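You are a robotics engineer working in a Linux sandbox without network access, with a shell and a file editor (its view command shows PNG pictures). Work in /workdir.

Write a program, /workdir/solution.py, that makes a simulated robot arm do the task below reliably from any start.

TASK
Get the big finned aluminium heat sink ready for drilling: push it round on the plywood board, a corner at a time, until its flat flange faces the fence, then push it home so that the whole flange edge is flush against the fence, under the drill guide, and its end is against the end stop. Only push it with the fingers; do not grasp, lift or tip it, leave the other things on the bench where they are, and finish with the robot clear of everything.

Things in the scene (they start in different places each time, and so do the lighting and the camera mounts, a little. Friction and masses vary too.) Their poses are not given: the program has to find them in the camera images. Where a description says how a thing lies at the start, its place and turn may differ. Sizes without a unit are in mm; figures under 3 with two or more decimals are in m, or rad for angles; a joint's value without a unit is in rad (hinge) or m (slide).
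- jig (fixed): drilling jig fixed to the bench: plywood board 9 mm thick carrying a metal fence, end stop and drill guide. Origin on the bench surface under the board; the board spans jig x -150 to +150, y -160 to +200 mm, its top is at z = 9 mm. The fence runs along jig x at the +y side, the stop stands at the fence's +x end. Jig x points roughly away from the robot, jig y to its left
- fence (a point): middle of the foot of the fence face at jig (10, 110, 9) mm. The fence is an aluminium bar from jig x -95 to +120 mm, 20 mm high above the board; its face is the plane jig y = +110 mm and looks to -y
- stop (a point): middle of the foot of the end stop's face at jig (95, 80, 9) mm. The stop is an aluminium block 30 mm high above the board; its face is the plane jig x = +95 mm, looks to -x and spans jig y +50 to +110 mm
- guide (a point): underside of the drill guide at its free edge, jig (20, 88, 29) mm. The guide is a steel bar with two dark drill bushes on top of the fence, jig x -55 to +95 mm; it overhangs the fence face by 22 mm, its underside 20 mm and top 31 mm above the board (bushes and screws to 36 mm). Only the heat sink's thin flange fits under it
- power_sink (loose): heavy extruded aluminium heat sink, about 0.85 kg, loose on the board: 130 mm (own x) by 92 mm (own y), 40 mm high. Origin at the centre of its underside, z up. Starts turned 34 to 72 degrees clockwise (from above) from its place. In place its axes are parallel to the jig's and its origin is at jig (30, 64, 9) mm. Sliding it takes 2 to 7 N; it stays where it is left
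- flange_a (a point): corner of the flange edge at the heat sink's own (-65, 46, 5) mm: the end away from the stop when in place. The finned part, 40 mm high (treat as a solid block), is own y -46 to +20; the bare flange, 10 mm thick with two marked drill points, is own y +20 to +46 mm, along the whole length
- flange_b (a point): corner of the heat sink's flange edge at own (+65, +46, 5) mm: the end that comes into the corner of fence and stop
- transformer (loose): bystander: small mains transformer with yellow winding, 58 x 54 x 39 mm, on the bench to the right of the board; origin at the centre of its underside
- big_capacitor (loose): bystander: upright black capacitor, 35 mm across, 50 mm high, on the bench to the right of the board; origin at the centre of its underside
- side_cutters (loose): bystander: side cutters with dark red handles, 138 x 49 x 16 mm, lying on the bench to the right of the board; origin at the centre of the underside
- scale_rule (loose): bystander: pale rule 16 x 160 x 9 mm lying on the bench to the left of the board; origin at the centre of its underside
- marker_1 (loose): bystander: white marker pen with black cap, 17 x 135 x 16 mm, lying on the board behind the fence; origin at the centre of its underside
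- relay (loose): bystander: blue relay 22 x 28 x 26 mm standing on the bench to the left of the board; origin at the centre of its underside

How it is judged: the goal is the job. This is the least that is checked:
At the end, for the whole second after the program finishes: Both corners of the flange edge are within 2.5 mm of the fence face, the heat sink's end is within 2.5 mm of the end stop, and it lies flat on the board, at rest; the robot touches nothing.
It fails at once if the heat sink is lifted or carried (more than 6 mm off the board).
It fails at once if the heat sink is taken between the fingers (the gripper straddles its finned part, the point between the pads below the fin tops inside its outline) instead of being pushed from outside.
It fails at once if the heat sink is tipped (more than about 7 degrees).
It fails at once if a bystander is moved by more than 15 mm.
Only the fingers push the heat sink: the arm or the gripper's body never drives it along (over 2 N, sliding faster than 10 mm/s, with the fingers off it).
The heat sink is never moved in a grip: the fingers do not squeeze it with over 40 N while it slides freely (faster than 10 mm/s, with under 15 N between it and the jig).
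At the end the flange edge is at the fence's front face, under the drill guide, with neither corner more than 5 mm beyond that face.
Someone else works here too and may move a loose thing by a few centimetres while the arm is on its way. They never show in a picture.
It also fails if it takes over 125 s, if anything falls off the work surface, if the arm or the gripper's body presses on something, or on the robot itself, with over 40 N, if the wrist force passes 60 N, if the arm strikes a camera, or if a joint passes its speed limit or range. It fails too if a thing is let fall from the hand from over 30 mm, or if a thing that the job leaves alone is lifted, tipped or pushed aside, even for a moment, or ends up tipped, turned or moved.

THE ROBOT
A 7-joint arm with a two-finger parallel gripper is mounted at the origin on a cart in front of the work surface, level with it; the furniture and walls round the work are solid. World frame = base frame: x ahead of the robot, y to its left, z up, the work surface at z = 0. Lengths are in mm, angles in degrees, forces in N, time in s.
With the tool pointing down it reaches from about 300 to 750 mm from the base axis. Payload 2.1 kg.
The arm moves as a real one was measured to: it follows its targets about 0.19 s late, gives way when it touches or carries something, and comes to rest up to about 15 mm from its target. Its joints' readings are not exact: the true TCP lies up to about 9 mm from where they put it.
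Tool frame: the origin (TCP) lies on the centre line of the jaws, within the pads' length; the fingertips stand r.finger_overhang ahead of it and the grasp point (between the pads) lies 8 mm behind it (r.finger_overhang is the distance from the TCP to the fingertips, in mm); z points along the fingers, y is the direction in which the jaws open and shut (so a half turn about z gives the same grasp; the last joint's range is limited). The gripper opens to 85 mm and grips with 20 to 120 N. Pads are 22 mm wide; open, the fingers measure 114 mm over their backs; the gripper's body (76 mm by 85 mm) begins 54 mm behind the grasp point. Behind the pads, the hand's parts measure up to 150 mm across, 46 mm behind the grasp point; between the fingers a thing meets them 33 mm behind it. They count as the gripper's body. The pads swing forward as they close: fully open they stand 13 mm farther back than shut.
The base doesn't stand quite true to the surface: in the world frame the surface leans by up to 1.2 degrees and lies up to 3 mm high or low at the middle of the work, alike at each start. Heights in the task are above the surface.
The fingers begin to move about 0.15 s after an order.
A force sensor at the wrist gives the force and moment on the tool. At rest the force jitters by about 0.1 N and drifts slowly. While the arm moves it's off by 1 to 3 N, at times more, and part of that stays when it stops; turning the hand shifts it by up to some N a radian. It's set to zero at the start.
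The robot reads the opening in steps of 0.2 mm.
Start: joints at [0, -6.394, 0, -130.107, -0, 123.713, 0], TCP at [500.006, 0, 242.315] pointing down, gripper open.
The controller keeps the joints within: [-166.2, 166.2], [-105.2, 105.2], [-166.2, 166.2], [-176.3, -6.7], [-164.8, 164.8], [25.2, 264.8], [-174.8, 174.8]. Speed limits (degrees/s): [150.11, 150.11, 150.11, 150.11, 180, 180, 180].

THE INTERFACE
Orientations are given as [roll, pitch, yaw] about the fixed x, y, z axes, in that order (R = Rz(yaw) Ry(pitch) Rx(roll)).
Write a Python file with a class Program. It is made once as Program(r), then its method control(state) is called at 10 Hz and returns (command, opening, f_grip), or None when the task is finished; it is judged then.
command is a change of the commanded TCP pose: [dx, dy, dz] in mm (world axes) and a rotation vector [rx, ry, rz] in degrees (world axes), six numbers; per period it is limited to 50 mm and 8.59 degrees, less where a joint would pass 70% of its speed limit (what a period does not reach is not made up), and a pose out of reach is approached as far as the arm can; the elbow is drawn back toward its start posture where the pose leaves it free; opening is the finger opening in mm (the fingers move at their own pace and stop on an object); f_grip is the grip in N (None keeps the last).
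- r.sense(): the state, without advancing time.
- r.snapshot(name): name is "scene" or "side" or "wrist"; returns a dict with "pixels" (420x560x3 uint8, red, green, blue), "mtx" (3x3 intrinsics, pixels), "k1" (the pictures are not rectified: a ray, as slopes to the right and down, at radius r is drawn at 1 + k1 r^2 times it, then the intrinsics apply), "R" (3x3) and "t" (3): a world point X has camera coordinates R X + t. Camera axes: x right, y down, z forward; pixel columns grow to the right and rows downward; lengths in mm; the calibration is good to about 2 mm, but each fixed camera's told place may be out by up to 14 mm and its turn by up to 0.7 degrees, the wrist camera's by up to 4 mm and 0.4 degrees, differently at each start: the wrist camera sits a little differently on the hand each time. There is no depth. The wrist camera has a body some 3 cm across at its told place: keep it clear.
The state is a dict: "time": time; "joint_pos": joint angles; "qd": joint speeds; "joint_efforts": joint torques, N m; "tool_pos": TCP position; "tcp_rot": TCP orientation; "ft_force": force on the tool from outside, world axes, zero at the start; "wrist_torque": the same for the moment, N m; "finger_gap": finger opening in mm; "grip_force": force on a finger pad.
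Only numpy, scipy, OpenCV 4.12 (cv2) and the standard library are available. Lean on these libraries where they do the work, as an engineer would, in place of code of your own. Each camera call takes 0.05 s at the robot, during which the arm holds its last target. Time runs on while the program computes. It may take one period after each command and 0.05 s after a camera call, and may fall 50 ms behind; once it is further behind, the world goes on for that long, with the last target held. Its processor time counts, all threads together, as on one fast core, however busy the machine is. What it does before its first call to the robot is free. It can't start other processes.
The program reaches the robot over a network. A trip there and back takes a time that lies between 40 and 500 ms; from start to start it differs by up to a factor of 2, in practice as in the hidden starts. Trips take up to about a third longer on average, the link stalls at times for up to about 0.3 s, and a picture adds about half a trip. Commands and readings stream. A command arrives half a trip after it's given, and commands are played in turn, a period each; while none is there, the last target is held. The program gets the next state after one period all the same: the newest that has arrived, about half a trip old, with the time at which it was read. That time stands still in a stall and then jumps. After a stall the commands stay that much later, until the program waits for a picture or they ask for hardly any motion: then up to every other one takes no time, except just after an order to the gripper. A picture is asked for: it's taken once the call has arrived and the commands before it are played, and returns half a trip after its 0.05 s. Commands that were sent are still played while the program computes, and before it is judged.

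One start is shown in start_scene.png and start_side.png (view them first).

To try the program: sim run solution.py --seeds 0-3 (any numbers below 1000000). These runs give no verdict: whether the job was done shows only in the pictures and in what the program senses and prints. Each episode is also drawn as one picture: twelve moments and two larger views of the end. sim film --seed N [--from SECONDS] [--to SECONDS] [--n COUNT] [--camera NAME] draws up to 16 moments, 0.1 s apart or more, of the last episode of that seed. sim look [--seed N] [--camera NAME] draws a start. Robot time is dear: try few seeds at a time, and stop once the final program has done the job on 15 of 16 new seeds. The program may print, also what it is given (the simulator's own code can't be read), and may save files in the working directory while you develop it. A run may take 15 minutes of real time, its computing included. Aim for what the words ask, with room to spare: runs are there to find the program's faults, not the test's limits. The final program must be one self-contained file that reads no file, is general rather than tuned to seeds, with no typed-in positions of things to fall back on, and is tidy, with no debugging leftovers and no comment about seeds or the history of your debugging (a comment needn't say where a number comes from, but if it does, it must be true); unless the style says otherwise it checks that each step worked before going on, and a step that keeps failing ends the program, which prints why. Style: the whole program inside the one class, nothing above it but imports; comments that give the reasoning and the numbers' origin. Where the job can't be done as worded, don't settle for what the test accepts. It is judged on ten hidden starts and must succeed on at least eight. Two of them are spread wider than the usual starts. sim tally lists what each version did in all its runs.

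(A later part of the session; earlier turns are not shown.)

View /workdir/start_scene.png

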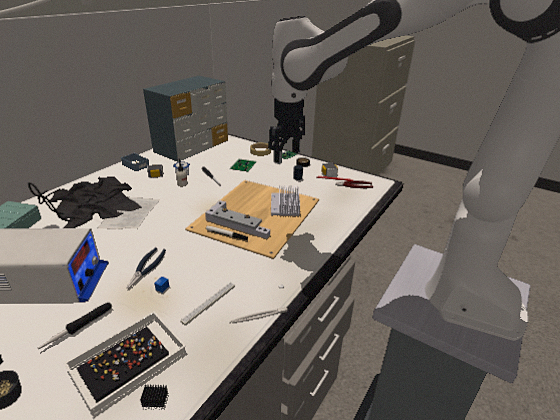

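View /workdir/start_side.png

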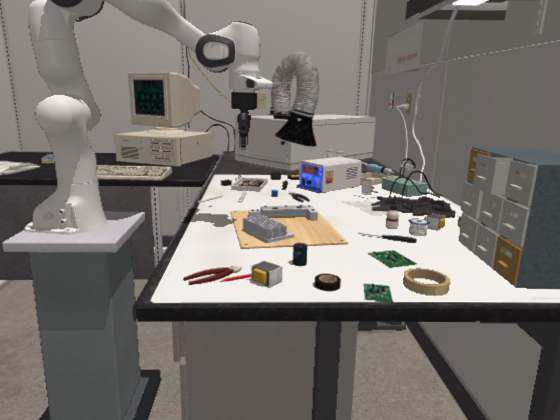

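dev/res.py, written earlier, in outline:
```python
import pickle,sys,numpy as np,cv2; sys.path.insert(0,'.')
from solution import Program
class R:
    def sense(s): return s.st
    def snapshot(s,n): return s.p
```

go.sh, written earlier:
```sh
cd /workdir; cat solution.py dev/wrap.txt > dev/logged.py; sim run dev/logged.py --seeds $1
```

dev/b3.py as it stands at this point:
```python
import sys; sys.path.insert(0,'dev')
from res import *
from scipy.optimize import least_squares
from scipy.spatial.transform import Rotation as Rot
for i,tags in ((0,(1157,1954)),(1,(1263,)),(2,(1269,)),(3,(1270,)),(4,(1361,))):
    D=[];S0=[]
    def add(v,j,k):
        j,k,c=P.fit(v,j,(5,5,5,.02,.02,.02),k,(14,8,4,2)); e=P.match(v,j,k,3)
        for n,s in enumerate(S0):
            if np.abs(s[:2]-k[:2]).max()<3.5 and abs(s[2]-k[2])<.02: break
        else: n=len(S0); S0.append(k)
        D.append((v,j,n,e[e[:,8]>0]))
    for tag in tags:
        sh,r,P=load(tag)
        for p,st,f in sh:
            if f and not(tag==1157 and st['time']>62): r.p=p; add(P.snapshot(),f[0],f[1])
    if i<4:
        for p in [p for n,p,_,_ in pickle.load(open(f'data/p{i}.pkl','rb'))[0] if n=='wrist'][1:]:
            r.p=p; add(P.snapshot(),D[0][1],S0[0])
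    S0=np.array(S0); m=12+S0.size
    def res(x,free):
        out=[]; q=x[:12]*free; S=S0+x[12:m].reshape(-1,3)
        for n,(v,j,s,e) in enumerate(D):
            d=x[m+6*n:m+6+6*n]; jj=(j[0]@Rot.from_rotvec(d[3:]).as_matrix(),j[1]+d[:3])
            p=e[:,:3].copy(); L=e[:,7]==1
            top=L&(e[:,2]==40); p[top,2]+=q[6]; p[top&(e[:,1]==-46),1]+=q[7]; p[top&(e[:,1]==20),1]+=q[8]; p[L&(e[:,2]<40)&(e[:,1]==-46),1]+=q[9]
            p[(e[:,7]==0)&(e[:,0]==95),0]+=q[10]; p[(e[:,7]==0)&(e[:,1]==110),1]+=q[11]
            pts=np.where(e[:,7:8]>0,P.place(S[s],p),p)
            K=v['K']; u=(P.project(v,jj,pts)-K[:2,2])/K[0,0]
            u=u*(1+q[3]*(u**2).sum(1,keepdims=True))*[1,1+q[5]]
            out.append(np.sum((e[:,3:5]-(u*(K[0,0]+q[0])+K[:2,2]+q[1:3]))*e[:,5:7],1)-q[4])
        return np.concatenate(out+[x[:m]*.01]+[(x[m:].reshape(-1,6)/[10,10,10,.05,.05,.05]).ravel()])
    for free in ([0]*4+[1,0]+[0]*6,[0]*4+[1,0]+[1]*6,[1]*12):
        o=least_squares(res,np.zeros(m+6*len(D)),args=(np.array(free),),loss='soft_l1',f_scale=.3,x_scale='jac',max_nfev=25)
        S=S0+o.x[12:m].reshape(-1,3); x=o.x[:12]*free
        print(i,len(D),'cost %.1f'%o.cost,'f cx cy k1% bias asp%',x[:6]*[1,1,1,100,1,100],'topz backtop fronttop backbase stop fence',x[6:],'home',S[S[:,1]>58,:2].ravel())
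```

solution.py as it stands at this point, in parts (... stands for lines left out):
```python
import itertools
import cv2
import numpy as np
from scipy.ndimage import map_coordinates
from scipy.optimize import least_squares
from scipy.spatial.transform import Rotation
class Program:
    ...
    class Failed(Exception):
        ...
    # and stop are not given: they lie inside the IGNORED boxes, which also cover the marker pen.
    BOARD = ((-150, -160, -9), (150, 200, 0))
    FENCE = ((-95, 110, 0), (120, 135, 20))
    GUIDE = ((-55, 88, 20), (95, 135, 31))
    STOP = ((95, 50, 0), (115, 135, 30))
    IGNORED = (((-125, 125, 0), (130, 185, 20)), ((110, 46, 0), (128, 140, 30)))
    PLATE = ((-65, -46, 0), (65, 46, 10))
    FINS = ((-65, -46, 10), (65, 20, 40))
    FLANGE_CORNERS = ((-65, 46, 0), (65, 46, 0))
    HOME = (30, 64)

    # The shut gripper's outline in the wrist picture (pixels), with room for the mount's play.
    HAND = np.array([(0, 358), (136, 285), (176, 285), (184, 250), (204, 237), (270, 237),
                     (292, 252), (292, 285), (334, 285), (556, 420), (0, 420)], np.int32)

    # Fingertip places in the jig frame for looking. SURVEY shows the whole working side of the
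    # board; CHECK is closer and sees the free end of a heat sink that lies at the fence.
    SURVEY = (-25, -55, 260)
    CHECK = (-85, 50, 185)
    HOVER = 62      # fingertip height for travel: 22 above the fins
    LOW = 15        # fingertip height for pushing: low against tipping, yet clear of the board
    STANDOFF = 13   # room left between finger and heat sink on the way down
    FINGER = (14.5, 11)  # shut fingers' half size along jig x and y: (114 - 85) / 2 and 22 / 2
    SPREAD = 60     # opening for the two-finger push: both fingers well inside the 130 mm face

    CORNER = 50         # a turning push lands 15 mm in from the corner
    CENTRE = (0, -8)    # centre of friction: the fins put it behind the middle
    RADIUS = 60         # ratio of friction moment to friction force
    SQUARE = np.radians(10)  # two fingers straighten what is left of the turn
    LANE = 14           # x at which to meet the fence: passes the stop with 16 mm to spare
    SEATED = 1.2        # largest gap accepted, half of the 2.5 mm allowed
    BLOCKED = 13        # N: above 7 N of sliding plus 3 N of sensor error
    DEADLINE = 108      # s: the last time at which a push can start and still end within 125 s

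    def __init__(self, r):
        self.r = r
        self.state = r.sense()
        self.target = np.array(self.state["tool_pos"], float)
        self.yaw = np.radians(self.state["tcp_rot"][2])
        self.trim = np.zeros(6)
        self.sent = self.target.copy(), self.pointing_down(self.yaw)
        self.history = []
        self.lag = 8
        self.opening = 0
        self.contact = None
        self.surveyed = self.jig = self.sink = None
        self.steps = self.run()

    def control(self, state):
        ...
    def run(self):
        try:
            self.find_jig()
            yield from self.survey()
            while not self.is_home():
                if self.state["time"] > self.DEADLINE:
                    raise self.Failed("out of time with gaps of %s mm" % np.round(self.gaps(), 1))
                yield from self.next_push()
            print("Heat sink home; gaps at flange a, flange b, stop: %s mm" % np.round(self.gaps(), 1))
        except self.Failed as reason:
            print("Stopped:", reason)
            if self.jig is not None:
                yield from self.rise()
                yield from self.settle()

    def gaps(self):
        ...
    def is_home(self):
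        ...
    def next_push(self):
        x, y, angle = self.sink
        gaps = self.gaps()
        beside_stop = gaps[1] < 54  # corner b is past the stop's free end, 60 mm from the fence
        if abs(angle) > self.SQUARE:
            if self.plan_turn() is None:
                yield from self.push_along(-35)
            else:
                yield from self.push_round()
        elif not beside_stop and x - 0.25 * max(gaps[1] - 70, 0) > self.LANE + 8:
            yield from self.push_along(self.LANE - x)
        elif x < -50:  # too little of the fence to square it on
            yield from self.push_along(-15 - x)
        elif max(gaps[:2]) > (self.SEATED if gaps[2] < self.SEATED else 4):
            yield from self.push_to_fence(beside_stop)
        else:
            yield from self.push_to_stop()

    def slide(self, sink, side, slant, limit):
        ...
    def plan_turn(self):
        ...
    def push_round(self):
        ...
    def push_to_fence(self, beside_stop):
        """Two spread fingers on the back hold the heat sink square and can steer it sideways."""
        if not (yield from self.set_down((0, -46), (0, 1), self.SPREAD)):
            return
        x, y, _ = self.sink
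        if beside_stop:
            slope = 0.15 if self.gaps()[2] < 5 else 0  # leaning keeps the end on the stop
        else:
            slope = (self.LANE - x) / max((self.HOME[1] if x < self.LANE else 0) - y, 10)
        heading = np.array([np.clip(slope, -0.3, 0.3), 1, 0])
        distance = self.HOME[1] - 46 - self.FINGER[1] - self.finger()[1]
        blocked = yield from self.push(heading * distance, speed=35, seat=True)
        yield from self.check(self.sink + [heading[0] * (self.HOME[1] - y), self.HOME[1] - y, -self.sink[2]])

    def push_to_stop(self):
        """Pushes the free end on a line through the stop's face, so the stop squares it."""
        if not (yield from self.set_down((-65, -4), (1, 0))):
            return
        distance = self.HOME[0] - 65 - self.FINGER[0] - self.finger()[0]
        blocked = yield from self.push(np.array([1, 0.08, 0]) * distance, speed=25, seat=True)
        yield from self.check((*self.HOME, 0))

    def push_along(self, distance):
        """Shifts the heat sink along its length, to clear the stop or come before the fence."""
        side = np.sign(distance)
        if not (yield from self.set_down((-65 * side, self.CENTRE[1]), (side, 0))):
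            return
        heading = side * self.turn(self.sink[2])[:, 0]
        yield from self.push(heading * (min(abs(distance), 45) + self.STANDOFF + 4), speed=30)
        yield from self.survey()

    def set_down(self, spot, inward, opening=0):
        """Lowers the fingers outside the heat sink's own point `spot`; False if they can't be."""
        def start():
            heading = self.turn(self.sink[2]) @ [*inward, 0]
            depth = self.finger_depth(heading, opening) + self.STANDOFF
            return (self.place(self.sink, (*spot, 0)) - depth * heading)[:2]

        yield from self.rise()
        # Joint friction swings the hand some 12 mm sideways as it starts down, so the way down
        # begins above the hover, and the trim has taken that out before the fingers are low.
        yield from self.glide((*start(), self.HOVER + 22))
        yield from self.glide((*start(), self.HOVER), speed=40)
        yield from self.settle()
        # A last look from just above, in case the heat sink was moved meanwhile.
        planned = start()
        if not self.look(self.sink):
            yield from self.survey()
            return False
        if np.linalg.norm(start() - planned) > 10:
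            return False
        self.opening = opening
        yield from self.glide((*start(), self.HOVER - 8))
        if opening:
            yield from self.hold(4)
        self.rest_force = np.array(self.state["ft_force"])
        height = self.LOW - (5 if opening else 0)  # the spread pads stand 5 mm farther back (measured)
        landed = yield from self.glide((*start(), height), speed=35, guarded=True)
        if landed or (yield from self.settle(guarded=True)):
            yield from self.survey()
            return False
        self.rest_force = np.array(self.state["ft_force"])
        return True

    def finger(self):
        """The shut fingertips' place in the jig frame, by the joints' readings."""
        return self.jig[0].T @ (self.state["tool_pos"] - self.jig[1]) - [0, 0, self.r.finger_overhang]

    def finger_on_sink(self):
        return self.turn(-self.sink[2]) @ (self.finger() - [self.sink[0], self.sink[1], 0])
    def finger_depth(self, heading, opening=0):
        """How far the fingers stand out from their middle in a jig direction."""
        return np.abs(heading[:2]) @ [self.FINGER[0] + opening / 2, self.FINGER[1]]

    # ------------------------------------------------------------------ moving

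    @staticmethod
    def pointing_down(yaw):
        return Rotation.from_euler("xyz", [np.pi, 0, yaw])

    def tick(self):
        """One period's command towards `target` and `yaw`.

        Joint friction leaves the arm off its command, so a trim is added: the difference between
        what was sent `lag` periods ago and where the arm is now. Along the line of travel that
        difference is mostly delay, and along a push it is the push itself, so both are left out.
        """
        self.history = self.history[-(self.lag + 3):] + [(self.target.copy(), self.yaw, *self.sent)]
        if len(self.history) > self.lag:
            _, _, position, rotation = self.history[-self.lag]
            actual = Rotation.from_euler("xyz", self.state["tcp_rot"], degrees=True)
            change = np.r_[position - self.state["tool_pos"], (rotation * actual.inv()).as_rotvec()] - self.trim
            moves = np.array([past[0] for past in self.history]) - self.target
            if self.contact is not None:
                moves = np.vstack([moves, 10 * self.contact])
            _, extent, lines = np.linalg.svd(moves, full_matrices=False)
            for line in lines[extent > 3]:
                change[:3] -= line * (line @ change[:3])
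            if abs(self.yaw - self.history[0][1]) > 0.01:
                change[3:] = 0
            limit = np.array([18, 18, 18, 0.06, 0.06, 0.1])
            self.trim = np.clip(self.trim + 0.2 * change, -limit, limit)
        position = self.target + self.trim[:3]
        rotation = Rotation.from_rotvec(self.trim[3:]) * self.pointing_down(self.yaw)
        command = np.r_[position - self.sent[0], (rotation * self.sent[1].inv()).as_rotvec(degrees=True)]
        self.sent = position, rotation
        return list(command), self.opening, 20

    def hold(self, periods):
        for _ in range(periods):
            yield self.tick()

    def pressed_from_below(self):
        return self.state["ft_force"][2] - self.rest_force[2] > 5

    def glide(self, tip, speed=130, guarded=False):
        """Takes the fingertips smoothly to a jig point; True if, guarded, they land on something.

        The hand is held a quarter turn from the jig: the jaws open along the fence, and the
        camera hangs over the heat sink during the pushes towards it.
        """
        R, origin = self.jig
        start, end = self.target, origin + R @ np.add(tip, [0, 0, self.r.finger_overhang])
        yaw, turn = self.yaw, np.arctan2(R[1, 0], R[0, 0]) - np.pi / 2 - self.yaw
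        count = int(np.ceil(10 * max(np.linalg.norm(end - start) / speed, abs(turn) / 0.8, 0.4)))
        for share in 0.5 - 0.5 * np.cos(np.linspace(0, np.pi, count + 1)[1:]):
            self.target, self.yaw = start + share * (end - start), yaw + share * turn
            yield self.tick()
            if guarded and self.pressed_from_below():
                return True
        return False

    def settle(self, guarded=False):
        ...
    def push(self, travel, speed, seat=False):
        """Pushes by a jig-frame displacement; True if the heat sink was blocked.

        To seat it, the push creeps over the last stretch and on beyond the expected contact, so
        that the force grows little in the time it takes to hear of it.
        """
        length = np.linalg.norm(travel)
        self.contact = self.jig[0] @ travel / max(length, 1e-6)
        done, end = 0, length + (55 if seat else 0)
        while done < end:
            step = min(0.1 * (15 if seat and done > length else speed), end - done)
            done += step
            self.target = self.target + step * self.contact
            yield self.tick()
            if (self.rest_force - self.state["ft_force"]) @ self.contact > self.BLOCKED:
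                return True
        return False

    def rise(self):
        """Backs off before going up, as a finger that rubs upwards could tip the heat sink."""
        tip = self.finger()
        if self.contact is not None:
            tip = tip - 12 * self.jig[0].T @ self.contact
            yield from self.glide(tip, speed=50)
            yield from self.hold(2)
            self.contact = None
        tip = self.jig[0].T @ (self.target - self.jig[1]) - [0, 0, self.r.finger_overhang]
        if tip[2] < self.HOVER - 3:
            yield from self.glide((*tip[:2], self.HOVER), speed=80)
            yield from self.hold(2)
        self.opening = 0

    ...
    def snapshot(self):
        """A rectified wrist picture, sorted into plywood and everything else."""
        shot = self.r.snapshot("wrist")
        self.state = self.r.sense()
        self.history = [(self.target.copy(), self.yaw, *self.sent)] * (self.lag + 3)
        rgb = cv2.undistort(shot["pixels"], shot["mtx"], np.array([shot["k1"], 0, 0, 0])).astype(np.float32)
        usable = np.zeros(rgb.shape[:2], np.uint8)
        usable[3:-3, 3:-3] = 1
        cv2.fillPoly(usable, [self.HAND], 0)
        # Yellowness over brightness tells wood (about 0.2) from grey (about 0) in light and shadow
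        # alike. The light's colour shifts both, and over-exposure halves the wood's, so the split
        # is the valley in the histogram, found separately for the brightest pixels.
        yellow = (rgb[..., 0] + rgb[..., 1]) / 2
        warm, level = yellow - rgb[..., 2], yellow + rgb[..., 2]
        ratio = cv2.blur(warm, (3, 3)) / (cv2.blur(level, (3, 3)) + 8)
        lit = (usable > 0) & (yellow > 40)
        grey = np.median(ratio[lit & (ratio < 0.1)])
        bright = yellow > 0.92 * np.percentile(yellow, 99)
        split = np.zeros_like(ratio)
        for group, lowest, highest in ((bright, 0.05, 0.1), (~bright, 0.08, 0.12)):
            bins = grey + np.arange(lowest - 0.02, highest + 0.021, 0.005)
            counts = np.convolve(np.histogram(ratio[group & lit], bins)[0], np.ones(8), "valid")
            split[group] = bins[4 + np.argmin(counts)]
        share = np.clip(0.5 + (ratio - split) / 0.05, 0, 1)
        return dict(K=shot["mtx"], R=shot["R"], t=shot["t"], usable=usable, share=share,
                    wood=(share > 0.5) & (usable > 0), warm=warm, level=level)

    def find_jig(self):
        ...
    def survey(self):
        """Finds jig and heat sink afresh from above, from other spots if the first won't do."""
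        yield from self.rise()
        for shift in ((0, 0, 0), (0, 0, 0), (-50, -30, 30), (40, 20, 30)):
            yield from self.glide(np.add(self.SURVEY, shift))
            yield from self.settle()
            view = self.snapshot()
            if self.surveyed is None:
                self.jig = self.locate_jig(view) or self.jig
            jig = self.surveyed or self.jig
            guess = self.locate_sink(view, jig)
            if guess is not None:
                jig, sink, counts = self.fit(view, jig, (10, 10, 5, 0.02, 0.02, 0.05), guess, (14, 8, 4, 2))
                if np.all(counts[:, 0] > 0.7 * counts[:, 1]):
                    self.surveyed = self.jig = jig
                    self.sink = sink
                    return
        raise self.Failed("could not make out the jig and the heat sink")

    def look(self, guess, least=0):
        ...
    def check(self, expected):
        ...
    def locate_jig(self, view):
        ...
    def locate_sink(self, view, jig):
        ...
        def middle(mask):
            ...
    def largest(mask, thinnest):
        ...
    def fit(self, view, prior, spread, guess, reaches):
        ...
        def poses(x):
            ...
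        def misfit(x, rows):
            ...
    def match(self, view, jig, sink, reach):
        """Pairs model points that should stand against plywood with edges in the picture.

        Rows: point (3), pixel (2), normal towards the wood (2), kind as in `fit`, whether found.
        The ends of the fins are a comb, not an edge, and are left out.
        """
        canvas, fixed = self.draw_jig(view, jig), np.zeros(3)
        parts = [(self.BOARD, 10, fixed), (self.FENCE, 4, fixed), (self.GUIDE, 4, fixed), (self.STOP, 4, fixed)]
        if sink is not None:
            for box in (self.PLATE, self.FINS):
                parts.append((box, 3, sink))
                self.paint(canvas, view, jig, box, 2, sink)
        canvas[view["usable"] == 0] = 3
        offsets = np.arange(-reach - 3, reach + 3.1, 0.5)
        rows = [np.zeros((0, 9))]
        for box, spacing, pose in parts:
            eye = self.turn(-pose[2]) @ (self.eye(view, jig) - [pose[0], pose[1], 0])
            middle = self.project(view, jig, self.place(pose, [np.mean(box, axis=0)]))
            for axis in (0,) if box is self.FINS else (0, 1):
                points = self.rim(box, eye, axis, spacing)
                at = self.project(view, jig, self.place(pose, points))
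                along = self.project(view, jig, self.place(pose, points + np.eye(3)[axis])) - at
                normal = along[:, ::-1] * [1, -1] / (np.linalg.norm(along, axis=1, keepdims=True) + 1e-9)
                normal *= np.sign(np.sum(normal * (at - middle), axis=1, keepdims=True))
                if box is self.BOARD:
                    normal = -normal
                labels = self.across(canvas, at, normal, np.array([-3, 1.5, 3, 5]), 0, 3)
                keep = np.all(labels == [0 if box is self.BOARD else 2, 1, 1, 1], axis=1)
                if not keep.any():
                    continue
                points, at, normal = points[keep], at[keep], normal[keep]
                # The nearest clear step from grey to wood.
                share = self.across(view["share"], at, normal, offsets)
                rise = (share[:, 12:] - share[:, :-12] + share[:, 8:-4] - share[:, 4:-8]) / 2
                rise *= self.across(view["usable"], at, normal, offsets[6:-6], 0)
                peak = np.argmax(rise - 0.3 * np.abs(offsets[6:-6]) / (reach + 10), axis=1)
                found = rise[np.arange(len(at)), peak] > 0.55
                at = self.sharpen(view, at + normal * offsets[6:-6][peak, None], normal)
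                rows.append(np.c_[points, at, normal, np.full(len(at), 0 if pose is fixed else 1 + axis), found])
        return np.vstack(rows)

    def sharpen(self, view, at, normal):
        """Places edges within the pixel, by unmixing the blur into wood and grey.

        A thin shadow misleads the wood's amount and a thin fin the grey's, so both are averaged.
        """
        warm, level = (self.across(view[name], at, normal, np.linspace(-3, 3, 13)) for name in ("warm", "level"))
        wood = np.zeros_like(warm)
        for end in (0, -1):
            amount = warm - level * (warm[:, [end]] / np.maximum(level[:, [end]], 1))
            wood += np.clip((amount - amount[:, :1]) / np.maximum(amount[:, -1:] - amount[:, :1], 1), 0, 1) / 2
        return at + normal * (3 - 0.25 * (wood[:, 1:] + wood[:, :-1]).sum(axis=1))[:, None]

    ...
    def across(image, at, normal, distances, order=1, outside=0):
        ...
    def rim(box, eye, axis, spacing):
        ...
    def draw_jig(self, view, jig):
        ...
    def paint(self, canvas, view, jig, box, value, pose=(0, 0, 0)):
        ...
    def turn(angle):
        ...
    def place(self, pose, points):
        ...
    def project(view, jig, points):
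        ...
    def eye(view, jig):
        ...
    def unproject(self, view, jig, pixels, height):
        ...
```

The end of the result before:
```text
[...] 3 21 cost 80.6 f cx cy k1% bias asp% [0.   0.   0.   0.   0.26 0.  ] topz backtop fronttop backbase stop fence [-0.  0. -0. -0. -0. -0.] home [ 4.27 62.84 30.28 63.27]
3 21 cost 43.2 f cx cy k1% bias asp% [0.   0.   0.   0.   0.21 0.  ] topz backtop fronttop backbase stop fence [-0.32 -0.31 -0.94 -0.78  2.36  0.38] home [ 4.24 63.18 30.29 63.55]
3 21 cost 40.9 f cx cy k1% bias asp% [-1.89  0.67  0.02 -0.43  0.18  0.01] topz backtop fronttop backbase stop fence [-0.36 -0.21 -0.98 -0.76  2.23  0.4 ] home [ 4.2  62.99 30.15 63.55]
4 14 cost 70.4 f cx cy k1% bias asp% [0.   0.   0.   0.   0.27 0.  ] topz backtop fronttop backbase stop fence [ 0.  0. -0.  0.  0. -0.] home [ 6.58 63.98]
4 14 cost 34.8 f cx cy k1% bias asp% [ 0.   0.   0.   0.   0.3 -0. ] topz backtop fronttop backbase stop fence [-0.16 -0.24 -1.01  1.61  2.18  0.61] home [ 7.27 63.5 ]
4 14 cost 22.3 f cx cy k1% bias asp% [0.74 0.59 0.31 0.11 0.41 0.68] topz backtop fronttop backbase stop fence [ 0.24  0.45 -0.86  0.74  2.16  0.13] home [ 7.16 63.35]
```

```bash
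cd /workdir; cp solution.py dev/v1.py; sed -i 's/for free in (\[0\]\*4+\[1,0\]+\[0\]\*6,\[0\]\*4+\[1,0\]+\[1\]\*6,\[1\]\*12)/for free in ([0]*4+[1,0]+[0]*2+[1]+[0]*3,[0]*4+[1,0]+[1]*6)/' dev/b3.py
for g in 1.6 2.2; do python3 - $g <<'E'
import sys
s=open('dev/v1.py').read()
s=s.replace('''        return dict(K=shot["mtx"]''','''        light = 255 * (rgb / 255) ** %s
        yellow = (light[..., 0] + light[..., 1]) / 2
        warm, level = yellow - light[..., 2], yellow + light[..., 2]
        return dict(K=shot["mtx"]'''%sys.argv[1]).replace("[:, [end]], 1))","[:, [end]], 0.01))").replace("amount[:, :1], 1), 0, 1)","amount[:, :1], 0.01), 0, 1)")
open('solution.py','w').write(s)
E
echo gamma $g; OMP_NUM_THREADS=1 python3 dev/b3.py; done; cp dev/v1.py solution.py
python3 - <<'E'
import sys; sys.path.insert(0,'dev')
from res import *
for tag,t,pt,d in ((1269,65.6,(30,18,40),(0,-1,0)),(1270,72.6,(30,18,40),(0,-1,0)),(1269,3.9,(95,70,0),(-1,0,0)),(1270,4.7,(95,70,0),(-1,0,0))):
    sh,r,P=load(tag); p,st,f=min(sh,key=lambda s:abs(s[1]['time']-t)); r.p=p; v=P.snapshot()
    a,b=P.project(v,f[0],np.array([pt,np.add(pt,d)],float)); n=(b-a)/np.linalg.norm(b-a)
    im=cv2.undistort(p['pixels'],p['mtx'],np.array([p['k1'],0,0,0])).astype(float)
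    print(tag,pt)
    for c in (0,2): print(P.across(im[...,c],a[None],n[None],np.arange(-6,7.))[0].round())
E
```

```text
gamma 1.6
0 26 cost 69.7 f cx cy k1% bias asp% [ 0.    0.    0.    0.    0.15 -0.  ] topz backtop fronttop backbase stop fence [-0.    0.   -0.81 -0.   -0.    0.  ] home [ -8.32  63.7   30.09  63.14 -38.03  64.11]
0 26 cost 46.6 f cx cy k1% bias asp% [0.   0.   0.   0.   0.13 0.  ] topz backtop fronttop backbase stop fence [ 0.23 -0.13 -0.95 -0.28  1.68 -0.  ] home [ -7.93  62.8   30.09  63.28 -38.02  64.25]
1 21 cost 59.1 f cx cy k1% bias asp% [0.   0.   0.   0.   0.11 0.  ] topz backtop fronttop backbase stop fence [ 0.    0.   -0.86  0.    0.    0.  ] home [-7.1  63.97 30.23 63.07]
1 21 cost 48.3 f cx cy k1% bias asp% [ 0.    0.    0.    0.   -0.03  0.  ] topz backtop fronttop backbase stop fence [ 1.21 -0.1  -1.18 -0.    1.75  0.28] home [-6.53 63.25 30.22 63.54]
2 20 cost 70.5 f cx cy k1% bias asp% [ 0.    0.    0.    0.    0.21 -0.  ] topz backtop fronttop backbase stop fence [-0.    0.   -0.85  0.    0.   -0.  ] home [15.73 63.38 30.31 63.08]
2 20 cost 50.6 f cx cy k1% bias asp% [ 0.    0.    0.    0.    0.14 -0.  ] topz backtop fronttop backbase stop fence [-1.15 -0.64 -0.88 -0.    1.56  0.34] home [15.68 63.86 30.32 63.45]
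3 21 cost 65.4 f cx cy k1% bias asp% [ 0.    0.    0.    0.    0.22 -0.  ] topz backtop fronttop backbase stop fence [-0.    0.   -0.87  0.    0.    0.  ] home [ 4.17 63.06 30.25 63.29]
3 21 cost 39.8 f cx cy k1% bias asp% [ 0.    0.    0.    0.    0.16 -0.  ] topz backtop fronttop backbase stop fence [-0.21 -0.25 -0.94 -0.74  2.08  0.34] home [ 4.15 63.35 30.26 63.53]
4 14 cost 53.5 f cx cy k1% bias asp% [0.   0.   0.   0.   0.28 0.  ] topz backtop fronttop backbase stop fence [-0.   -0.   -1.08  0.    0.    0.  ] home [ 6.63 64.08]
4 14 cost 33.9 f cx cy k1% bias asp% [ 0.    0.    0.    0.    0.24 -0.  ] topz backtop fronttop backbase stop fence [ 0.05 -0.2  -1.07  1.33  1.96  0.49] home [ 7.2  63.59]
gamma 2.2
0 26 cost 68.5 f cx cy k1% bias asp% [ 0.    0.    0.    0.    0.08 -0.  ] topz backtop fronttop backbase stop fence [-0.    0.   -0.82 -0.    0.    0.  ] home [ -8.38  63.61  30.02  63.08 -38.04  64.19]
0 26 cost 48.2 f cx cy k1% bias asp% [ 0.    0.    0.    0.    0.06 -0.  ] topz backtop fronttop backbase stop fence [ 0.35 -0.1  -0.98 -0.26  1.5  -0.06] home [ -7.96  62.74  30.01  63.22 -38.04  64.28]
1 21 cost 58.8 f cx cy k1% bias asp% [0.   0.   0.   0.   0.09 0.  ] topz backtop fronttop backbase stop fence [-0.   -0.   -0.87 -0.   -0.    0.  ] home [-7.11 63.95 30.21 63.07]
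1 21 cost 49.0 f cx cy k1% bias asp% [ 0.    0.    0.    0.   -0.04  0.  ] topz backtop fronttop backbase stop fence [ 1.51 -0.   -1.21  0.    1.56  0.26] home [-6.52 63.28 30.19 63.54]
2 20 cost 70.0 f cx cy k1% bias asp% [ 0.    0.    0.    0.    0.15 -0.  ] topz backtop fronttop backbase stop fence [ 0.   0.  -0.9 -0.   0.  -0. ] home [15.68 63.47 30.28 63.1 ]
2 20 cost 54.6 f cx cy k1% bias asp% [0.  0.  0.  0.  0.1 0. ] topz backtop fronttop backbase stop fence [-0.96 -0.51 -0.94 -0.    1.35  0.31] home [15.63 63.89 30.29 63.43]
3 21 cost 62.0 f cx cy k1% bias asp% [0.   0.   0.   0.   0.16 0.  ] topz backtop fronttop backbase stop fence [-0.    0.   -0.88 -0.    0.   -0.  ] home [ 4.09 63.21 30.23 63.29]
3 21 cost 39.5 f cx cy k1% bias asp% [ 0.   0.   0.   0.   0.1 -0. ] topz backtop fronttop backbase stop fence [-0.12 -0.21 -0.95 -0.71  1.82  0.32] home [ 4.09 63.46 30.24 63.52]
4 14 cost 49.6 f cx cy k1% bias asp% [0.   0.   0.   0.   0.22 0.  ] topz backtop fronttop backbase stop fence [-0.  -0.  -1.1  0.   0.  -0. ] home [ 6.6  64.09]
4 14 cost 33.7 f cx cy k1% bias asp% [ 0.    0.    0.    0.    0.18 -0.  ] topz backtop fronttop backbase stop fence [ 0.12 -0.2  -1.12  1.07  1.74  0.44] home [ 7.11 63.72]
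1269 (30, 18, 40)
[ 89.  93. 101. 110. 128. 147. 147. 126. 109. 104. 104. 109. 132.]
[ 90.  92. 101. 110. 128. 146. 141. 109.  75.  63.  62.  63.  79.]
1270 (30, 18, 40)
[ 99.  91.  93. 111. 148. 176. 184. 185. 190. 193. 194. 194. 194.]
[ 99.  91.  93. 110. 146. 171. 165. 143. 128. 126. 125. 125. 125.]
1269 (95, 70, 0)
[ 47.  42.  41.  42.  50.  64.  76.  86. 101. 124. 143. 151. 148.]
[47. 42. 41. 42. 43. 44. 46. 49. 58. 74. 87. 92. 89.]
1270 (95, 70, 0)
[ 72.  69.  68.  78. 104. 136. 159. 169. 172. 173. 171. 169. 165.]
[ 71.  68.  67.  70.  78.  90. 101. 106. 107. 108. 107. 105. 102.]
```

```bash
cd /workdir; python3 - <<'E'
s=open('solution.py').read()
def rep(a,b,n=1):
    global s
    assert s.count(a)==n,(a,s.count(a))
    s=s.replace(a,b)
rep("    FINS = ((-65, -46, 10), (65, 20, 40))\n","    FINS = ((-65, -46, 10), (65, 19, 40))  # in the pictures the front fin ends 1 mm short of 20\n")
rep("SURVEY = (-25, -55, 260)","SURVEY = (-25, -70, 260)")
rep("CHECK = (-85, 50, 185)","CHECK = (-85, 35, 175)")
rep('''    SPREAD = 60 ''','''    LEAN = np.radians(5)  # the fingertips lead towards the fence, so that they push low down
    SPREAD = 60 ''')
rep('''    SEATED = 1.2        # largest gap accepted, half of the 2.5 mm allowed
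''','''    # Largest readings accepted for the gaps, of which 2.5 mm is allowed. A flange that is flush
    # reads about 1 mm open, so each of these stands for a true gap of about 1 mm at most.
    SEATED = np.array([1.7, 1.7, 1.0])
''')
rep("BLOCKED = 13 ","BLOCKED = 12 ")
rep("DEADLINE = 108","DEADLINE = 102")
rep('''        self.yaw = np.radians(self.state["tcp_rot"][2])
''','''        self.attitude = np.radians(self.state["tcp_rot"][1:])  # pitch and yaw
''')
rep("self.pointing_down(self.yaw)","self.pointing_down(self.attitude)",2)
rep('''    def pointing_down(yaw):
        return Rotation.from_euler("xyz", [np.pi, 0, yaw])''','''    def pointing_down(attitude):
        return Rotation.from_euler("xyz", [np.pi, *attitude])''')
rep("`target` and `yaw`","`target` and `attitude`")
rep("self.target.copy(), self.yaw, *self.sent","self.target.copy(), self.attitude, *self.sent",2)
rep("abs(self.yaw - self.history[0][1]) > 0.01","np.abs(self.attitude - self.history[0][1]).max() > 0.01")
rep('''        yaw, turn = self.yaw, np.arctan2(R[1, 0], R[0, 0]) - np.pi / 2 - self.yaw
''','''        attitude = self.attitude
        turn = [self.LEAN, np.arctan2(R[1, 0], R[0, 0]) - np.pi / 2] - attitude
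''')
rep("abs(turn) / 0.8","abs(turn[1]) / 0.8")
rep("self.target, self.yaw = start + share * (end - start), yaw + share * turn","self.target, self.attitude = start + share * (end - start), attitude + share * turn")
rep("        if len(self.history) > self.lag:\n","        if len(self.history) > self.lag and self.pushing_force() < 8:\n")
rep('''so both are left out.
''','''so both are left out.
        Under more than sliding force the trim rests: a finger that sticks would wind it up.
''')
rep('''    def pressed_from_below(self):''','''    def pushing_force(self):
        return 0 if self.contact is None else (self.rest_force - self.state["ft_force"]) @ self.contact

    def pressed_from_below(self):''')
rep('''if (self.rest_force - self.state["ft_force"]) @ self.contact > self.BLOCKED:''','''if self.pushing_force() > self.BLOCKED:''')
rep("        self.contact = None\n        self.surveyed","        self.contact = None  # direction of the push under way\n        self.rest_force = np.zeros(3)\n        self.surveyed")
rep('''            while not self.is_home():
''','''            fruitless = 0
            while not self.is_home():
                if fruitless == 4:
                    raise self.Failed("four tries in a row did not move the heat sink; gaps %s mm"
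                                      % np.round(self.gaps(), 1))
''')
rep('''                yield from self.next_push()
''','''                before = self.gaps()
                yield from self.next_push()
                fruitless = fruitless + 1 if np.abs(self.gaps() - before).max() < 2 else 0
''')
rep("elif x < -50:  # too little of the fence to square it on","elif x + 0.3 * (self.HOME[1] - y) < -40:  # it would overhang the fence's free end too far")
rep("elif max(gaps[:2]) > (self.SEATED if gaps[2] < self.SEATED else 4):","elif max(gaps[:2]) > 4 or gaps[2] < self.SEATED[2]:")
rep("blocked = yield from self.push(heading","yield from self.push(heading")
rep("blocked = yield from self.push(np.array([1, 0.08, 0]) * distance, speed=25, seat=True)","yield from self.push(np.array([1, 0.08, 0]) * distance, speed=25, seat=True)  # leaning on the fence")
a=s.index("    def set_down"); b=s.index("    def finger(self)")
s=s[:a]+'''    def set_down(self, spot, inward, opening=0):
        """Lowers the fingers outside the heat sink's own point `spot`; False if they can't be.

        Someone may have moved the heat sink meanwhile, so it is looked at from just above and
        again when down, and the fingers feel their way down.
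        """
        def start():
            heading = self.turn(self.sink[2]) @ [*inward, 0]
            depth = self.finger_depth(heading, opening) + self.STANDOFF
            return (self.place(self.sink, (*spot, 0)) - depth * heading)[:2]

        # Joint friction swings the hand some 12 mm sideways as it starts down, so the way down
        # begins above the hover, and the trim has taken that out before the fingers are low.
        yield from self.rise()
        yield from self.glide((*start(), self.HOVER + 22))
        for height in (self.HOVER, self.LOW):
            planned = start()
            self.rest_force = np.array(self.state["ft_force"])
            guarded = height == self.LOW
            landed = yield from self.glide((*planned, height), speed=40, guarded=guarded)
            landed = landed or (yield from self.settle(guarded))
            if landed or not self.look(self.sink):
                yield from self.survey()
                return False
            if np.linalg.norm(start() - planned) > 10:
                return False
        if opening:
            self.opening = opening
            yield from self.glide((*start(), self.LOW - 5))  # spread pads stand 5 mm higher (measured)
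            yield from self.hold(3)
        self.rest_force = np.array(self.state["ft_force"])
        return True

'''+s[b:]
rep("((0, 0, 0), (0, 0, 0), (-50, -30, 30), (40, 20, 30))","((0, 0, 0), (-75, 40, 0), (0, -30, 40), (40, 20, 30))")
rep("for axis in (0,) if box is self.FINS else (0, 1):","for axis in (0,) if box in (self.FINS, self.STOP) else (0, 1):")
rep("The ends of the fins are a comb, not an edge, and are left out.","Left out are the fins' ends, which are a comb, and the stop's foot, which shows 2 mm off.")
open('solution.py','w').write(s)
E
bash dev/go.sh 4-7
```

```text
seed 4: ran (49.93 s, 0.74 s of it while the program computed)
  peaks (forces smoothed over 0.04 s; joint_speed as a share of its limit): {'wrist_N': 16.79, 'joint_speed': 0.27}
  printed:
       1.1 survey
       4.3   fit [-48.1 -49.7 -71.3] guess [-48.2 -49.  -74. ] [128 129  82  82  18  18] jig [ 506.5 -104.3    2.1] tip [-20.7 -73.4 261.8] own [31.2 18.4]
       4.3 push_round
       7.8   fit [-48.7 -49.  -71.5] guess [-48.1 -49.7 -71.3] [29 29 80 80  5  5] jig [504.9 -98.3   2.5] tip [-104.1 -126.3   64.9] own [ 55.7 -77.1]
      10.3   fit [-48.8 -49.4 -71.3] guess [-48.7 -49.  -71.5] [20 20 70 70  4  4] jig [505.1 -96.7   2.7] tip [-105.5 -122.5   18. ] own [ 51.1 -77.1]
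      10.7   push [13.1  4.4  0. ]  F [0.2 0.6 0.4] tip [-105. -122.   18.]
      12.2   push [49.6  0.   0. ]  F [ 1.1  0.5 -0.2] tip [ -57.  -119.7   14.5]
      13.4   fit [-31.7 -43.9 -44.5] guess [-26.3 -43.3 -47.7] [19 19 54 54  6  6] jig [505.5 -97.1   2.9] tip [ -44.3 -118.4   13.7] own [ 43.2 -61.9]
      15.0   push [44.3 22.4  0. ]  F [0.7 0.3 0.4] tip [ -11.7 -101.1   14.1]
      16.2   fit [-15.5 -27.2 -16.7] guess [-14.4 -28.4 -20.8] [12 12 51 51  9  9] jig [503.9 -96.9   3.4] tip [  2.8 -96.   13.8] own [ 37.3 -60.6]
      17.3   push [22.4 28.   0. ]  F [ 0.1  0.5 -0.1] tip [ 17.1 -79.   14.1]
      18.5   fit [-10.7  -9.1   2.6] guess [ -8.8 -11.8   0.3] [21 22 66 66  7  7] jig [504.7 -98.9   4.2] tip [ 24.5 -66.8  13.4] own [ 32.6 -59.2]
      20.1 push_to_fence False
      22.5   fit [-12.1  -8.6   2.4] guess [-10.7  -9.1   2.6] [47 47 89 89 14 14] jig [505.8 -99.7   3. ] tip [ -8.2 -77.2  64.6] own [  1.1 -68.7]
      25.0   fit [-11.3  -7.7   2.9] guess [-12.1  -8.6   2.4] [ 2  3 47 47 10 10] jig [504.9 -99.7   3.8] tip [-11.3 -81.5  13.6] own [ -3.7 -73.7]
      30.4   push [26.2 87.5  0. ] blocked F [ 2.  12.5  3.9] tip [20.3  6.   6.5]
      35.4   fit [ 8.9 62.3  0.3] guess [10.2 64.   0. ] [85 86 42 42 31 31] jig [ 508.4 -100.     3.5] tip [-109.3   35.   174.1] own [-118.4  -26.7]
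      35.4 push_to_stop
      38.8   fit [ 9.3 61.8  0.2] guess [ 8.9 62.3  0.3] [30 31 21 21 25 26] jig [507.8 -98.7   2.4] tip [-84.8  56.6  64.8] own [-94.1  -4.8]
      41.3   fit [ 9.6 61.5  0.3] guess [ 9.3 61.8  0.2] [25 26  5  5 14 14] jig [507.  -98.1   2.9] tip [-81.1  57.4  16.3] own [-90.7  -3.6]
      44.3   push [31.6  2.5  0. ] blocked F [12.5  4.3 -5.8] tip [-48.6  57.5  14.4]
      48.5   fit [30.8 62.7  0.3] guess [30. 64.  0.] [93 93 42 42 23 23] jig [ 508.9 -100.6    3.8] tip [-85.3  41.1 168.3] own [-116.2  -21.1]
    Heat sink home; gaps at flange a, flange b, stop: [ 1.6  1.  -0.9] mm
    tag 2084 lag 7 lowest tip 10.0
seed 5: ran (62.06 s, 1.07 s of it while the program computed)
  peaks (forces smoothed over 0.04 s; joint_speed as a share of its limit): {'wrist_N': 18.36, 'joint_speed': 0.32}
  printed:
       1.0 survey
       4.3   fit [-42.  -73.5 -60.6] guess [-42.4 -73.5 -62. ] [129 130  70  70  18  18] jig [567.7 -25.1   4.7] tip [-25.9 -69.  260.4] own [ 3.9 16.3]
       4.3 push_round
       7.9   fit [-43.1 -72.2 -61.2] guess [-42.  -73.5 -60.6] [33 33 74 74  6  6] jig [565.5 -21.1   4.7] tip [ -83.2 -157.4   64.8] own [ 55.3 -76.2]
      10.4   fit [-43.1 -72.4 -61.2] guess [-43.1 -72.2 -61.2] [27 27 63 64  5  5] jig [565.2 -19.6   4.9] tip [ -86.2 -154.6   17.8] own [ 51.2 -77.4]
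      10.8   push [11.7  6.4  0. ]  F [0.1 0.1 0.2] tip [ -85.9 -154.2   17.8]
      12.3   push [48.9  8.8  0. ]  F [ 1.4  0.1 -1.2] tip [ -39.5 -143.3   14.9]
      13.5   fit [-26.9 -63.7 -33.9] guess [-22.  -62.5 -37.5] [14 14 50 50  7  7] jig [565.  -20.    4.9] tip [ -26.7 -139.9   13.6] own [ 42.7 -63.1]
      15.1   push [39.4 30.2  0. ]  F [0.6 0.2 0.5] tip [   2.5 -116.8   14.1]
      16.3   fit [-14.3 -44.6  -6.4] guess [-12.8 -45.2 -10.3] [19 19 56 56 14 14] jig [564.2 -19.2   5.3] tip [  15.2 -110.2   14.2] own [ 36.7 -61.9]
      16.4   push [0.4 3.4 0. ]  F [0.4 0.3 0.2] tip [  15.2 -110.2   14.2]
      16.9   push [ 3.7 15.6  0. ]  F [-0.2  1.5  0.5] tip [  16.2 -106.7   14.3]
      18.1   fit [-16.7 -32.2   2.2] guess [-16.4 -34.6   0.4] [18 18 65 65  7  7] jig [564.1 -19.1   5.5] tip [ 19.7 -92.1  14.1] own [ 34.1 -61.2]
      19.5 push_to_fence False
      22.1   fit [-18.2 -30.2   2. ] guess [-16.7 -32.2   2.2] [47 47 89 89 14 14] jig [565.7 -21.5   4.9] tip [ -15.3 -100.6   62.8] own [  0.4 -70.5]
      24.6   fit [-18.6 -32.    2.3] guess [-18.2 -30.2   2. ] [ 5  5 49 49 10 10] jig [565.7 -19.    5.3] tip [ -18.1 -106.2   14.9] own [ -2.4 -74.2]
      30.5   push [ 33.6 112.2   0. ] blocked F [ 3.6 11.7 -3.3] tip [19.7  2.  10.3]
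      35.2   fit [16.7 62.4  0.1] guess [10.2 64.   0. ] [90 90 42 42 24 24] jig [568.4 -22.    6.3] tip [-102.8   36.1  166. ] own [-119.5  -26.2]
      35.2 push_to_stop
      38.1   fit [16.7 62.4  0.2] guess [16.7 62.4  0.1] [37 38 21 21 19 19] jig [567.4 -20.8   6.1] tip [-77.1  57.3  59.5] own [-93.8  -4.8]
      40.5   fit [16.4 62.5  0.1] guess [16.7 62.4  0.2] [33 33  4  4  5  5] jig [566.9 -20.1   6.8] tip [-74.8  56.7  13.3] own [-91.2  -5.7]
      40.5 survey
      44.5   fit [14.7 63.5  0. ] guess [14.7 62.8 -2. ] [94 95 84 84  0  0] jig [567.7 -25.6   4. ] tip [-27.1 -61.  256.8] own [ -41.9 -124.5]
      46.7   fit [16.  61.6  0.1] guess [12.4 63.1 -2. ] [84 84 59 59 25 26] jig [568.4 -24.2   5.7] tip [-105.9  -29.5  260. ] own [-122.1  -90.9]
      46.7 push_to_stop
      50.4   fit [16.2 62.7  0.1] guess [16.  61.6  0.1] [37 38 23 23 13 14] jig [567.6 -21.1   6.3] tip [-76.9  54.7  65. ] own [-93.1  -7.8]
      52.8   fit [16.4 62.5  0. ] guess [16.2 62.7  0.1] [33 33  6  6  6  6] jig [566.8 -20.4   6.6] tip [-74.6  57.2  17.3] own [-90.9  -5.3]
      55.8   push [25.1  2.   0. ] blocked F [12.2  4.2 -5.8] tip [-50.9  59.7  14.9]
      60.5   fit [30.6 63.  -0. ] guess [30. 64.  0.] [94 94 42 42 23 23] jig [568.8 -22.7   6.8] tip [-87.6  38.  169.3] own [-118.1  -25. ]
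    Heat sink home; gaps at flange a, flange b, stop: [ 1.   1.1 -0.6] mm
    tag 2089 lag 7 lowest tip 9.1
seed 6: ran (48.75 s, 0.74 s of it while the program computed)
  peaks (forces smoothed over 0.04 s; joint_speed as a share of its limit): {'wrist_N': 17.08, 'joint_speed': 0.35}
  printed:
       0.9 survey
       4.4   fit [-19.9 -54.8 -58.9] guess [-20.6 -53.9 -62. ] [128 129  75  75  18  18] jig [551.6  43.3   9.1] tip [-23.  -64.3 259.5] own [ 6.6 -7.5]
       4.4 push_round
       7.9   fit [-21.3 -54.1 -59.3] guess [-19.9 -54.8 -58.9] [37 37 72 72  6  6] jig [549.3  47.7   9.8] tip [ -59.1 -140.7   64.4] own [ 55.2 -76.7]
      10.2   fit [-20.8 -54.2 -59.2] guess [-21.3 -54.1 -59.3] [26 26 65 65  5  5] jig [548.8  49.    9.7] tip [ -61.2 -137.9   18.7] own [ 51.1 -77.5]
      10.7   push [11.5  6.9  0. ]  F [0.  0.3 0. ] tip [ -61.1 -137.8   18.7]
      12.2   push [46.1 18.4  0. ]  F [ 0.9  1.2 -2. ] tip [ -16.8 -122.1   16.6]
      13.3   fit [ -5.9 -42.2 -33.3] guess [ -1.5 -35.4 -36.4] [10 11 50 50  7  7] jig [547.7  49.9   9.7] tip [  -2.9 -116.3   14.6] own [ 43.2 -60.2]
      14.9   push [33.5 36.7  0. ]  F [ 0.7  1.4 -1.3] tip [ 20.7 -87.6  14.9]
      16.1   fit [  0.3 -14.4  -7.9] guess [  3.2 -16.9 -10.6] [17 17 62 62 14 14] jig [548.2  50.   10.5] tip [ 29.4 -77.5  13.9] own [ 37.5 -58.5]
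      16.7   push [ 7.4 16.4  0. ]  F [-0.1  2.  -0.6] tip [ 31.8 -74.3  14. ]
      17.9   fit [ 1.1 -3.6  1.9] guess [ 0.5 -4.7  0.3] [20 21 64 64  7  7] jig [548.3  47.9  10.7] tip [ 38.4 -60.   13.8] own [ 35.3 -57.6]
      19.4 push_to_fence False
      21.6   fit [ 0.4 -2.9  1.6] guess [ 1.1 -3.6  1.9] [38 39 89 89 14 14] jig [549.1  46.9   9.8] tip [  2.2 -73.2  62.6] own [ -0.3 -70.3]
      24.1   fit [ 0.8 -2.1  2.2] guess [ 0.4 -2.9  1.6] [ 9  9 49 49  9  9] jig [548.1  47.1  10.7] tip [  1.1 -76.4  12.6] own [ -2.5 -74.3]
      29.4   push [16.3 82.1  0. ] blocked F [ 2.8 12.  -4.5] tip [22.7  7.6 11.2]
      34.1   fit [16.9 62.5  0.3] guess [14. 64.  0.] [88 89 42 42 24 24] jig [552.6  46.7  10.6] tip [-101.4   34.2  167.7] own [-118.5  -27.8]
      34.1 push_to_stop
      37.0   fit [16.9 62.5  0.3] guess [16.9 62.5  0.3] [37 37 22 22 19 20] jig [551.7  47.8  10.5] tip [-77.   56.9  62.6] own [-93.9  -5.1]
      39.3   fit [16.6 63.   0.2] guess [16.9 62.5  0.3] [33 33  4  4  6  6] jig [551.3  48.5  11.4] tip [-73.9  56.6  14.6] own [-90.5  -6.1]
      42.3   push [24.4  2.   0. ] blocked F [12.4  3.6 -6.3] tip [-50.5  60.5  14. ]
      47.2   fit [30.8 62.7  0.3] guess [30. 64.  0.] [94 94 42 42 23 23] jig [552.8  46.2  10.6] tip [-87.3  35.4 171.5] own [-118.3  -26.8]
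    Heat sink home; gaps at flange a, flange b, stop: [ 1.6  1.  -0.9] mm
    tag 2086 lag 6 lowest tip 7.8
seed 7: ran (75.38 s, 1.38 s of it while the program computed)
  peaks (forces smoothed over 0.04 s; joint_speed as a share of its limit): {'wrist_N': 14.49, 'joint_speed': 0.31}
  printed:
       0.9 survey
       4.4   fit [-67.2 -62.3 -41.2] guess [-66.9 -62.7 -44. ] [125 126  64  64  18  18] jig [570.2 -45.5   6.5] tip [-22.1 -67.3 261.3] own [37.2 26. ]
       4.4 push_round
       7.8   fit [-68.2 -61.7 -41.1] guess [-67.2 -62.3 -41.2] [32 32 58 58  6  6] jig [567.6 -39.6   7. ] tip [ -78.1 -157.1   64.2] own [ 55.3 -78.4]
      10.1   fit [-68.2 -61.9 -41.1] guess [-68.2 -61.7 -41.1] [27 27 50 50  5  5] jig [567.4 -38.1   7.1] tip [ -80.4 -154.3   18. ] own [ 51.5 -77.6]
      10.6   push [ 9.1 10.4  0. ]  F [ 0.2  0.4 -0.5] tip [ -80.1 -153.5   18. ]
      12.1   push [42.9 25.   0. ]  F [ 1.3  0.4 -0.4] tip [ -45.9 -131.1   15.1]
      13.2   fit [-58.3 -51.6 -16.6] guess [-51.9 -45.3 -17.4] [11 12 47 47  9  9] jig [569.  -38.2   7.4] tip [ -30.8 -121.2   13.8] own [ 46.2 -58.9]
      14.4   push [22.3 28.1  0. ]  F [0.5 0.9 0.3] tip [ -16.9 -101.1   14.2]
      15.5   fit [-53.6 -36.9   3.4] guess [-51.6 -36.2   0.5] [ 5  5 61 61 30 30] jig [567.7 -37.6   7.8] tip [ -7.8 -92.4  13.8] own [ 42.5 -58. ]
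      17.1 push_to_fence False
      19.5   fit [-54.9 -35.5   3. ] guess [-53.6 -36.9   3.4] [29 29 89 89 14 14] jig [568.9 -39.1   8.1] tip [ -51.8 -107.3   62.8] own [ -0.6 -71.8]
      21.8   fit [-55.1 -35.6   3.2] guess [-54.9 -35.5   3. ] [18 18 49 49  9  9] jig [568.5 -37.9   7.7] tip [ -53.5 -110.3   15.2] own [ -2.5 -74.7]
      28.0   push [ 34.7 115.7   0. ] blocked F [ 3.7 11.9 -3. ] tip [-13.6   5.7   9.7]
      32.6   fit [-19.1  62.4   0. ] guess [-25.2  64.    0. ] [74 74 42 42 31 31] jig [571.8 -40.6   9.1] tip [-130.9   35.6  167.4] own [-111.8  -26.8]
      32.6 push_to_stop
      35.3   fit [-18.5  61.3   0.1] guess [-19.1  62.4   0. ] [24 24 21 21 20 22] jig [570.1 -39.    7.1] tip [-112.    56.7   63.9] own [-93.4  -4.4]
      37.8   fit [-18.5  60.8   0.1] guess [-18.5  61.3   0.1] [18 26  5 16 14 14] jig [569.3 -38.2   7.4] tip [-109.    55.4   15.1] own [-90.6  -5.1]
      37.8 survey
      42.1   fit [-19.7  63.5   0.2] guess [-19.1  63.4  -2. ] [94 95 86 86  5  5] jig [569.7 -45.6   5.9] tip [-23.7 -62.9 259.6] own [  -4.5 -126.3]
      42.1 push_to_stop
      45.9   fit [-17.6  61.    0.2] guess [-19.7  63.5   0.2] [20 24 23 23 28 30] jig [569.4 -38.9   6.1] tip [-113.8   54.2   65.2] own [-96.2  -6.4]
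      48.3   fit [-17.5  60.1   0.1] guess [-17.6  61.    0.2] [17 27  6 16 15 15] jig [568.6 -38.    6.4] tip [-108.5   55.    18.4] own [-90.9  -5. ]
      48.3 survey
      52.6   fit [-19.6  63.4   0.3] guess [-18.8  63.5  -2. ] [93 94 85 85  6  6] jig [569.4 -45.6   5.7] tip [-24.5 -63.5 260. ] own [  -5.5 -126.9]
      52.6 push_to_stop
      56.3   fit [-17.4  61.    0.2] guess [-19.6  63.4   0.3] [20 24 23 23 28 30] jig [569.1 -38.9   5.8] tip [-111.7   53.2   65.1] own [-94.4  -7.3]
      58.7   fit [-16.8  59.8   0. ] guess [-17.4  61.    0.2] [17 27  6 16 21 21] jig [568.1 -37.8   5.9] tip [-109.    54.5   19.3] own [-92.2  -5.3]
      58.7 survey
      62.8   fit [-19.4  63.5   0.2] guess [-18.4  63.1  -2. ] [94 95 85 85  5  5] jig [569.4 -45.6   5.7] tip [-27.8 -62.  258.1] own [  -8.8 -125.5]
      62.8 push_to_stop
      66.3   fit [-17.3  60.8   0.3] guess [-19.4  63.5   0.2] [20 28 23 29 28 30] jig [569.  -38.8   5.8] tip [-111.9   53.3   62.9] own [-94.7  -7. ]
      68.8   fit [-16.9  59.9   0.1] guess [-17.3  60.8   0.3] [17 27  6 16 21 21] jig [568.1 -37.7   6. ] tip [-108.7   54.3   17.6] own [-91.8  -5.5]
      68.8 survey
      73.1   fit [-19.3  63.5   0.2] guess [-18.2  63.8  -2. ] [94 95 85 85  6  6] jig [569.2 -45.5   5.6] tip [-26.1 -63.3 258.9] own [  -7.3 -126.7]
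    Stopped: four tries in a row did not move the heat sink; gaps [ 0.8  0.2 49.3] mm
    tag 2090 lag 6 lowest tip 13.1
seed 4 drawn, picture: /workdir/pics/film_17_4.png
seed 5 drawn, picture: /workdir/pics/film_17_5.png
seed 6 drawn, picture: /workdir/pics/film_17_6.png
seed 7 drawn, picture: /workdir/pics/film_17_7.png
4 run
```

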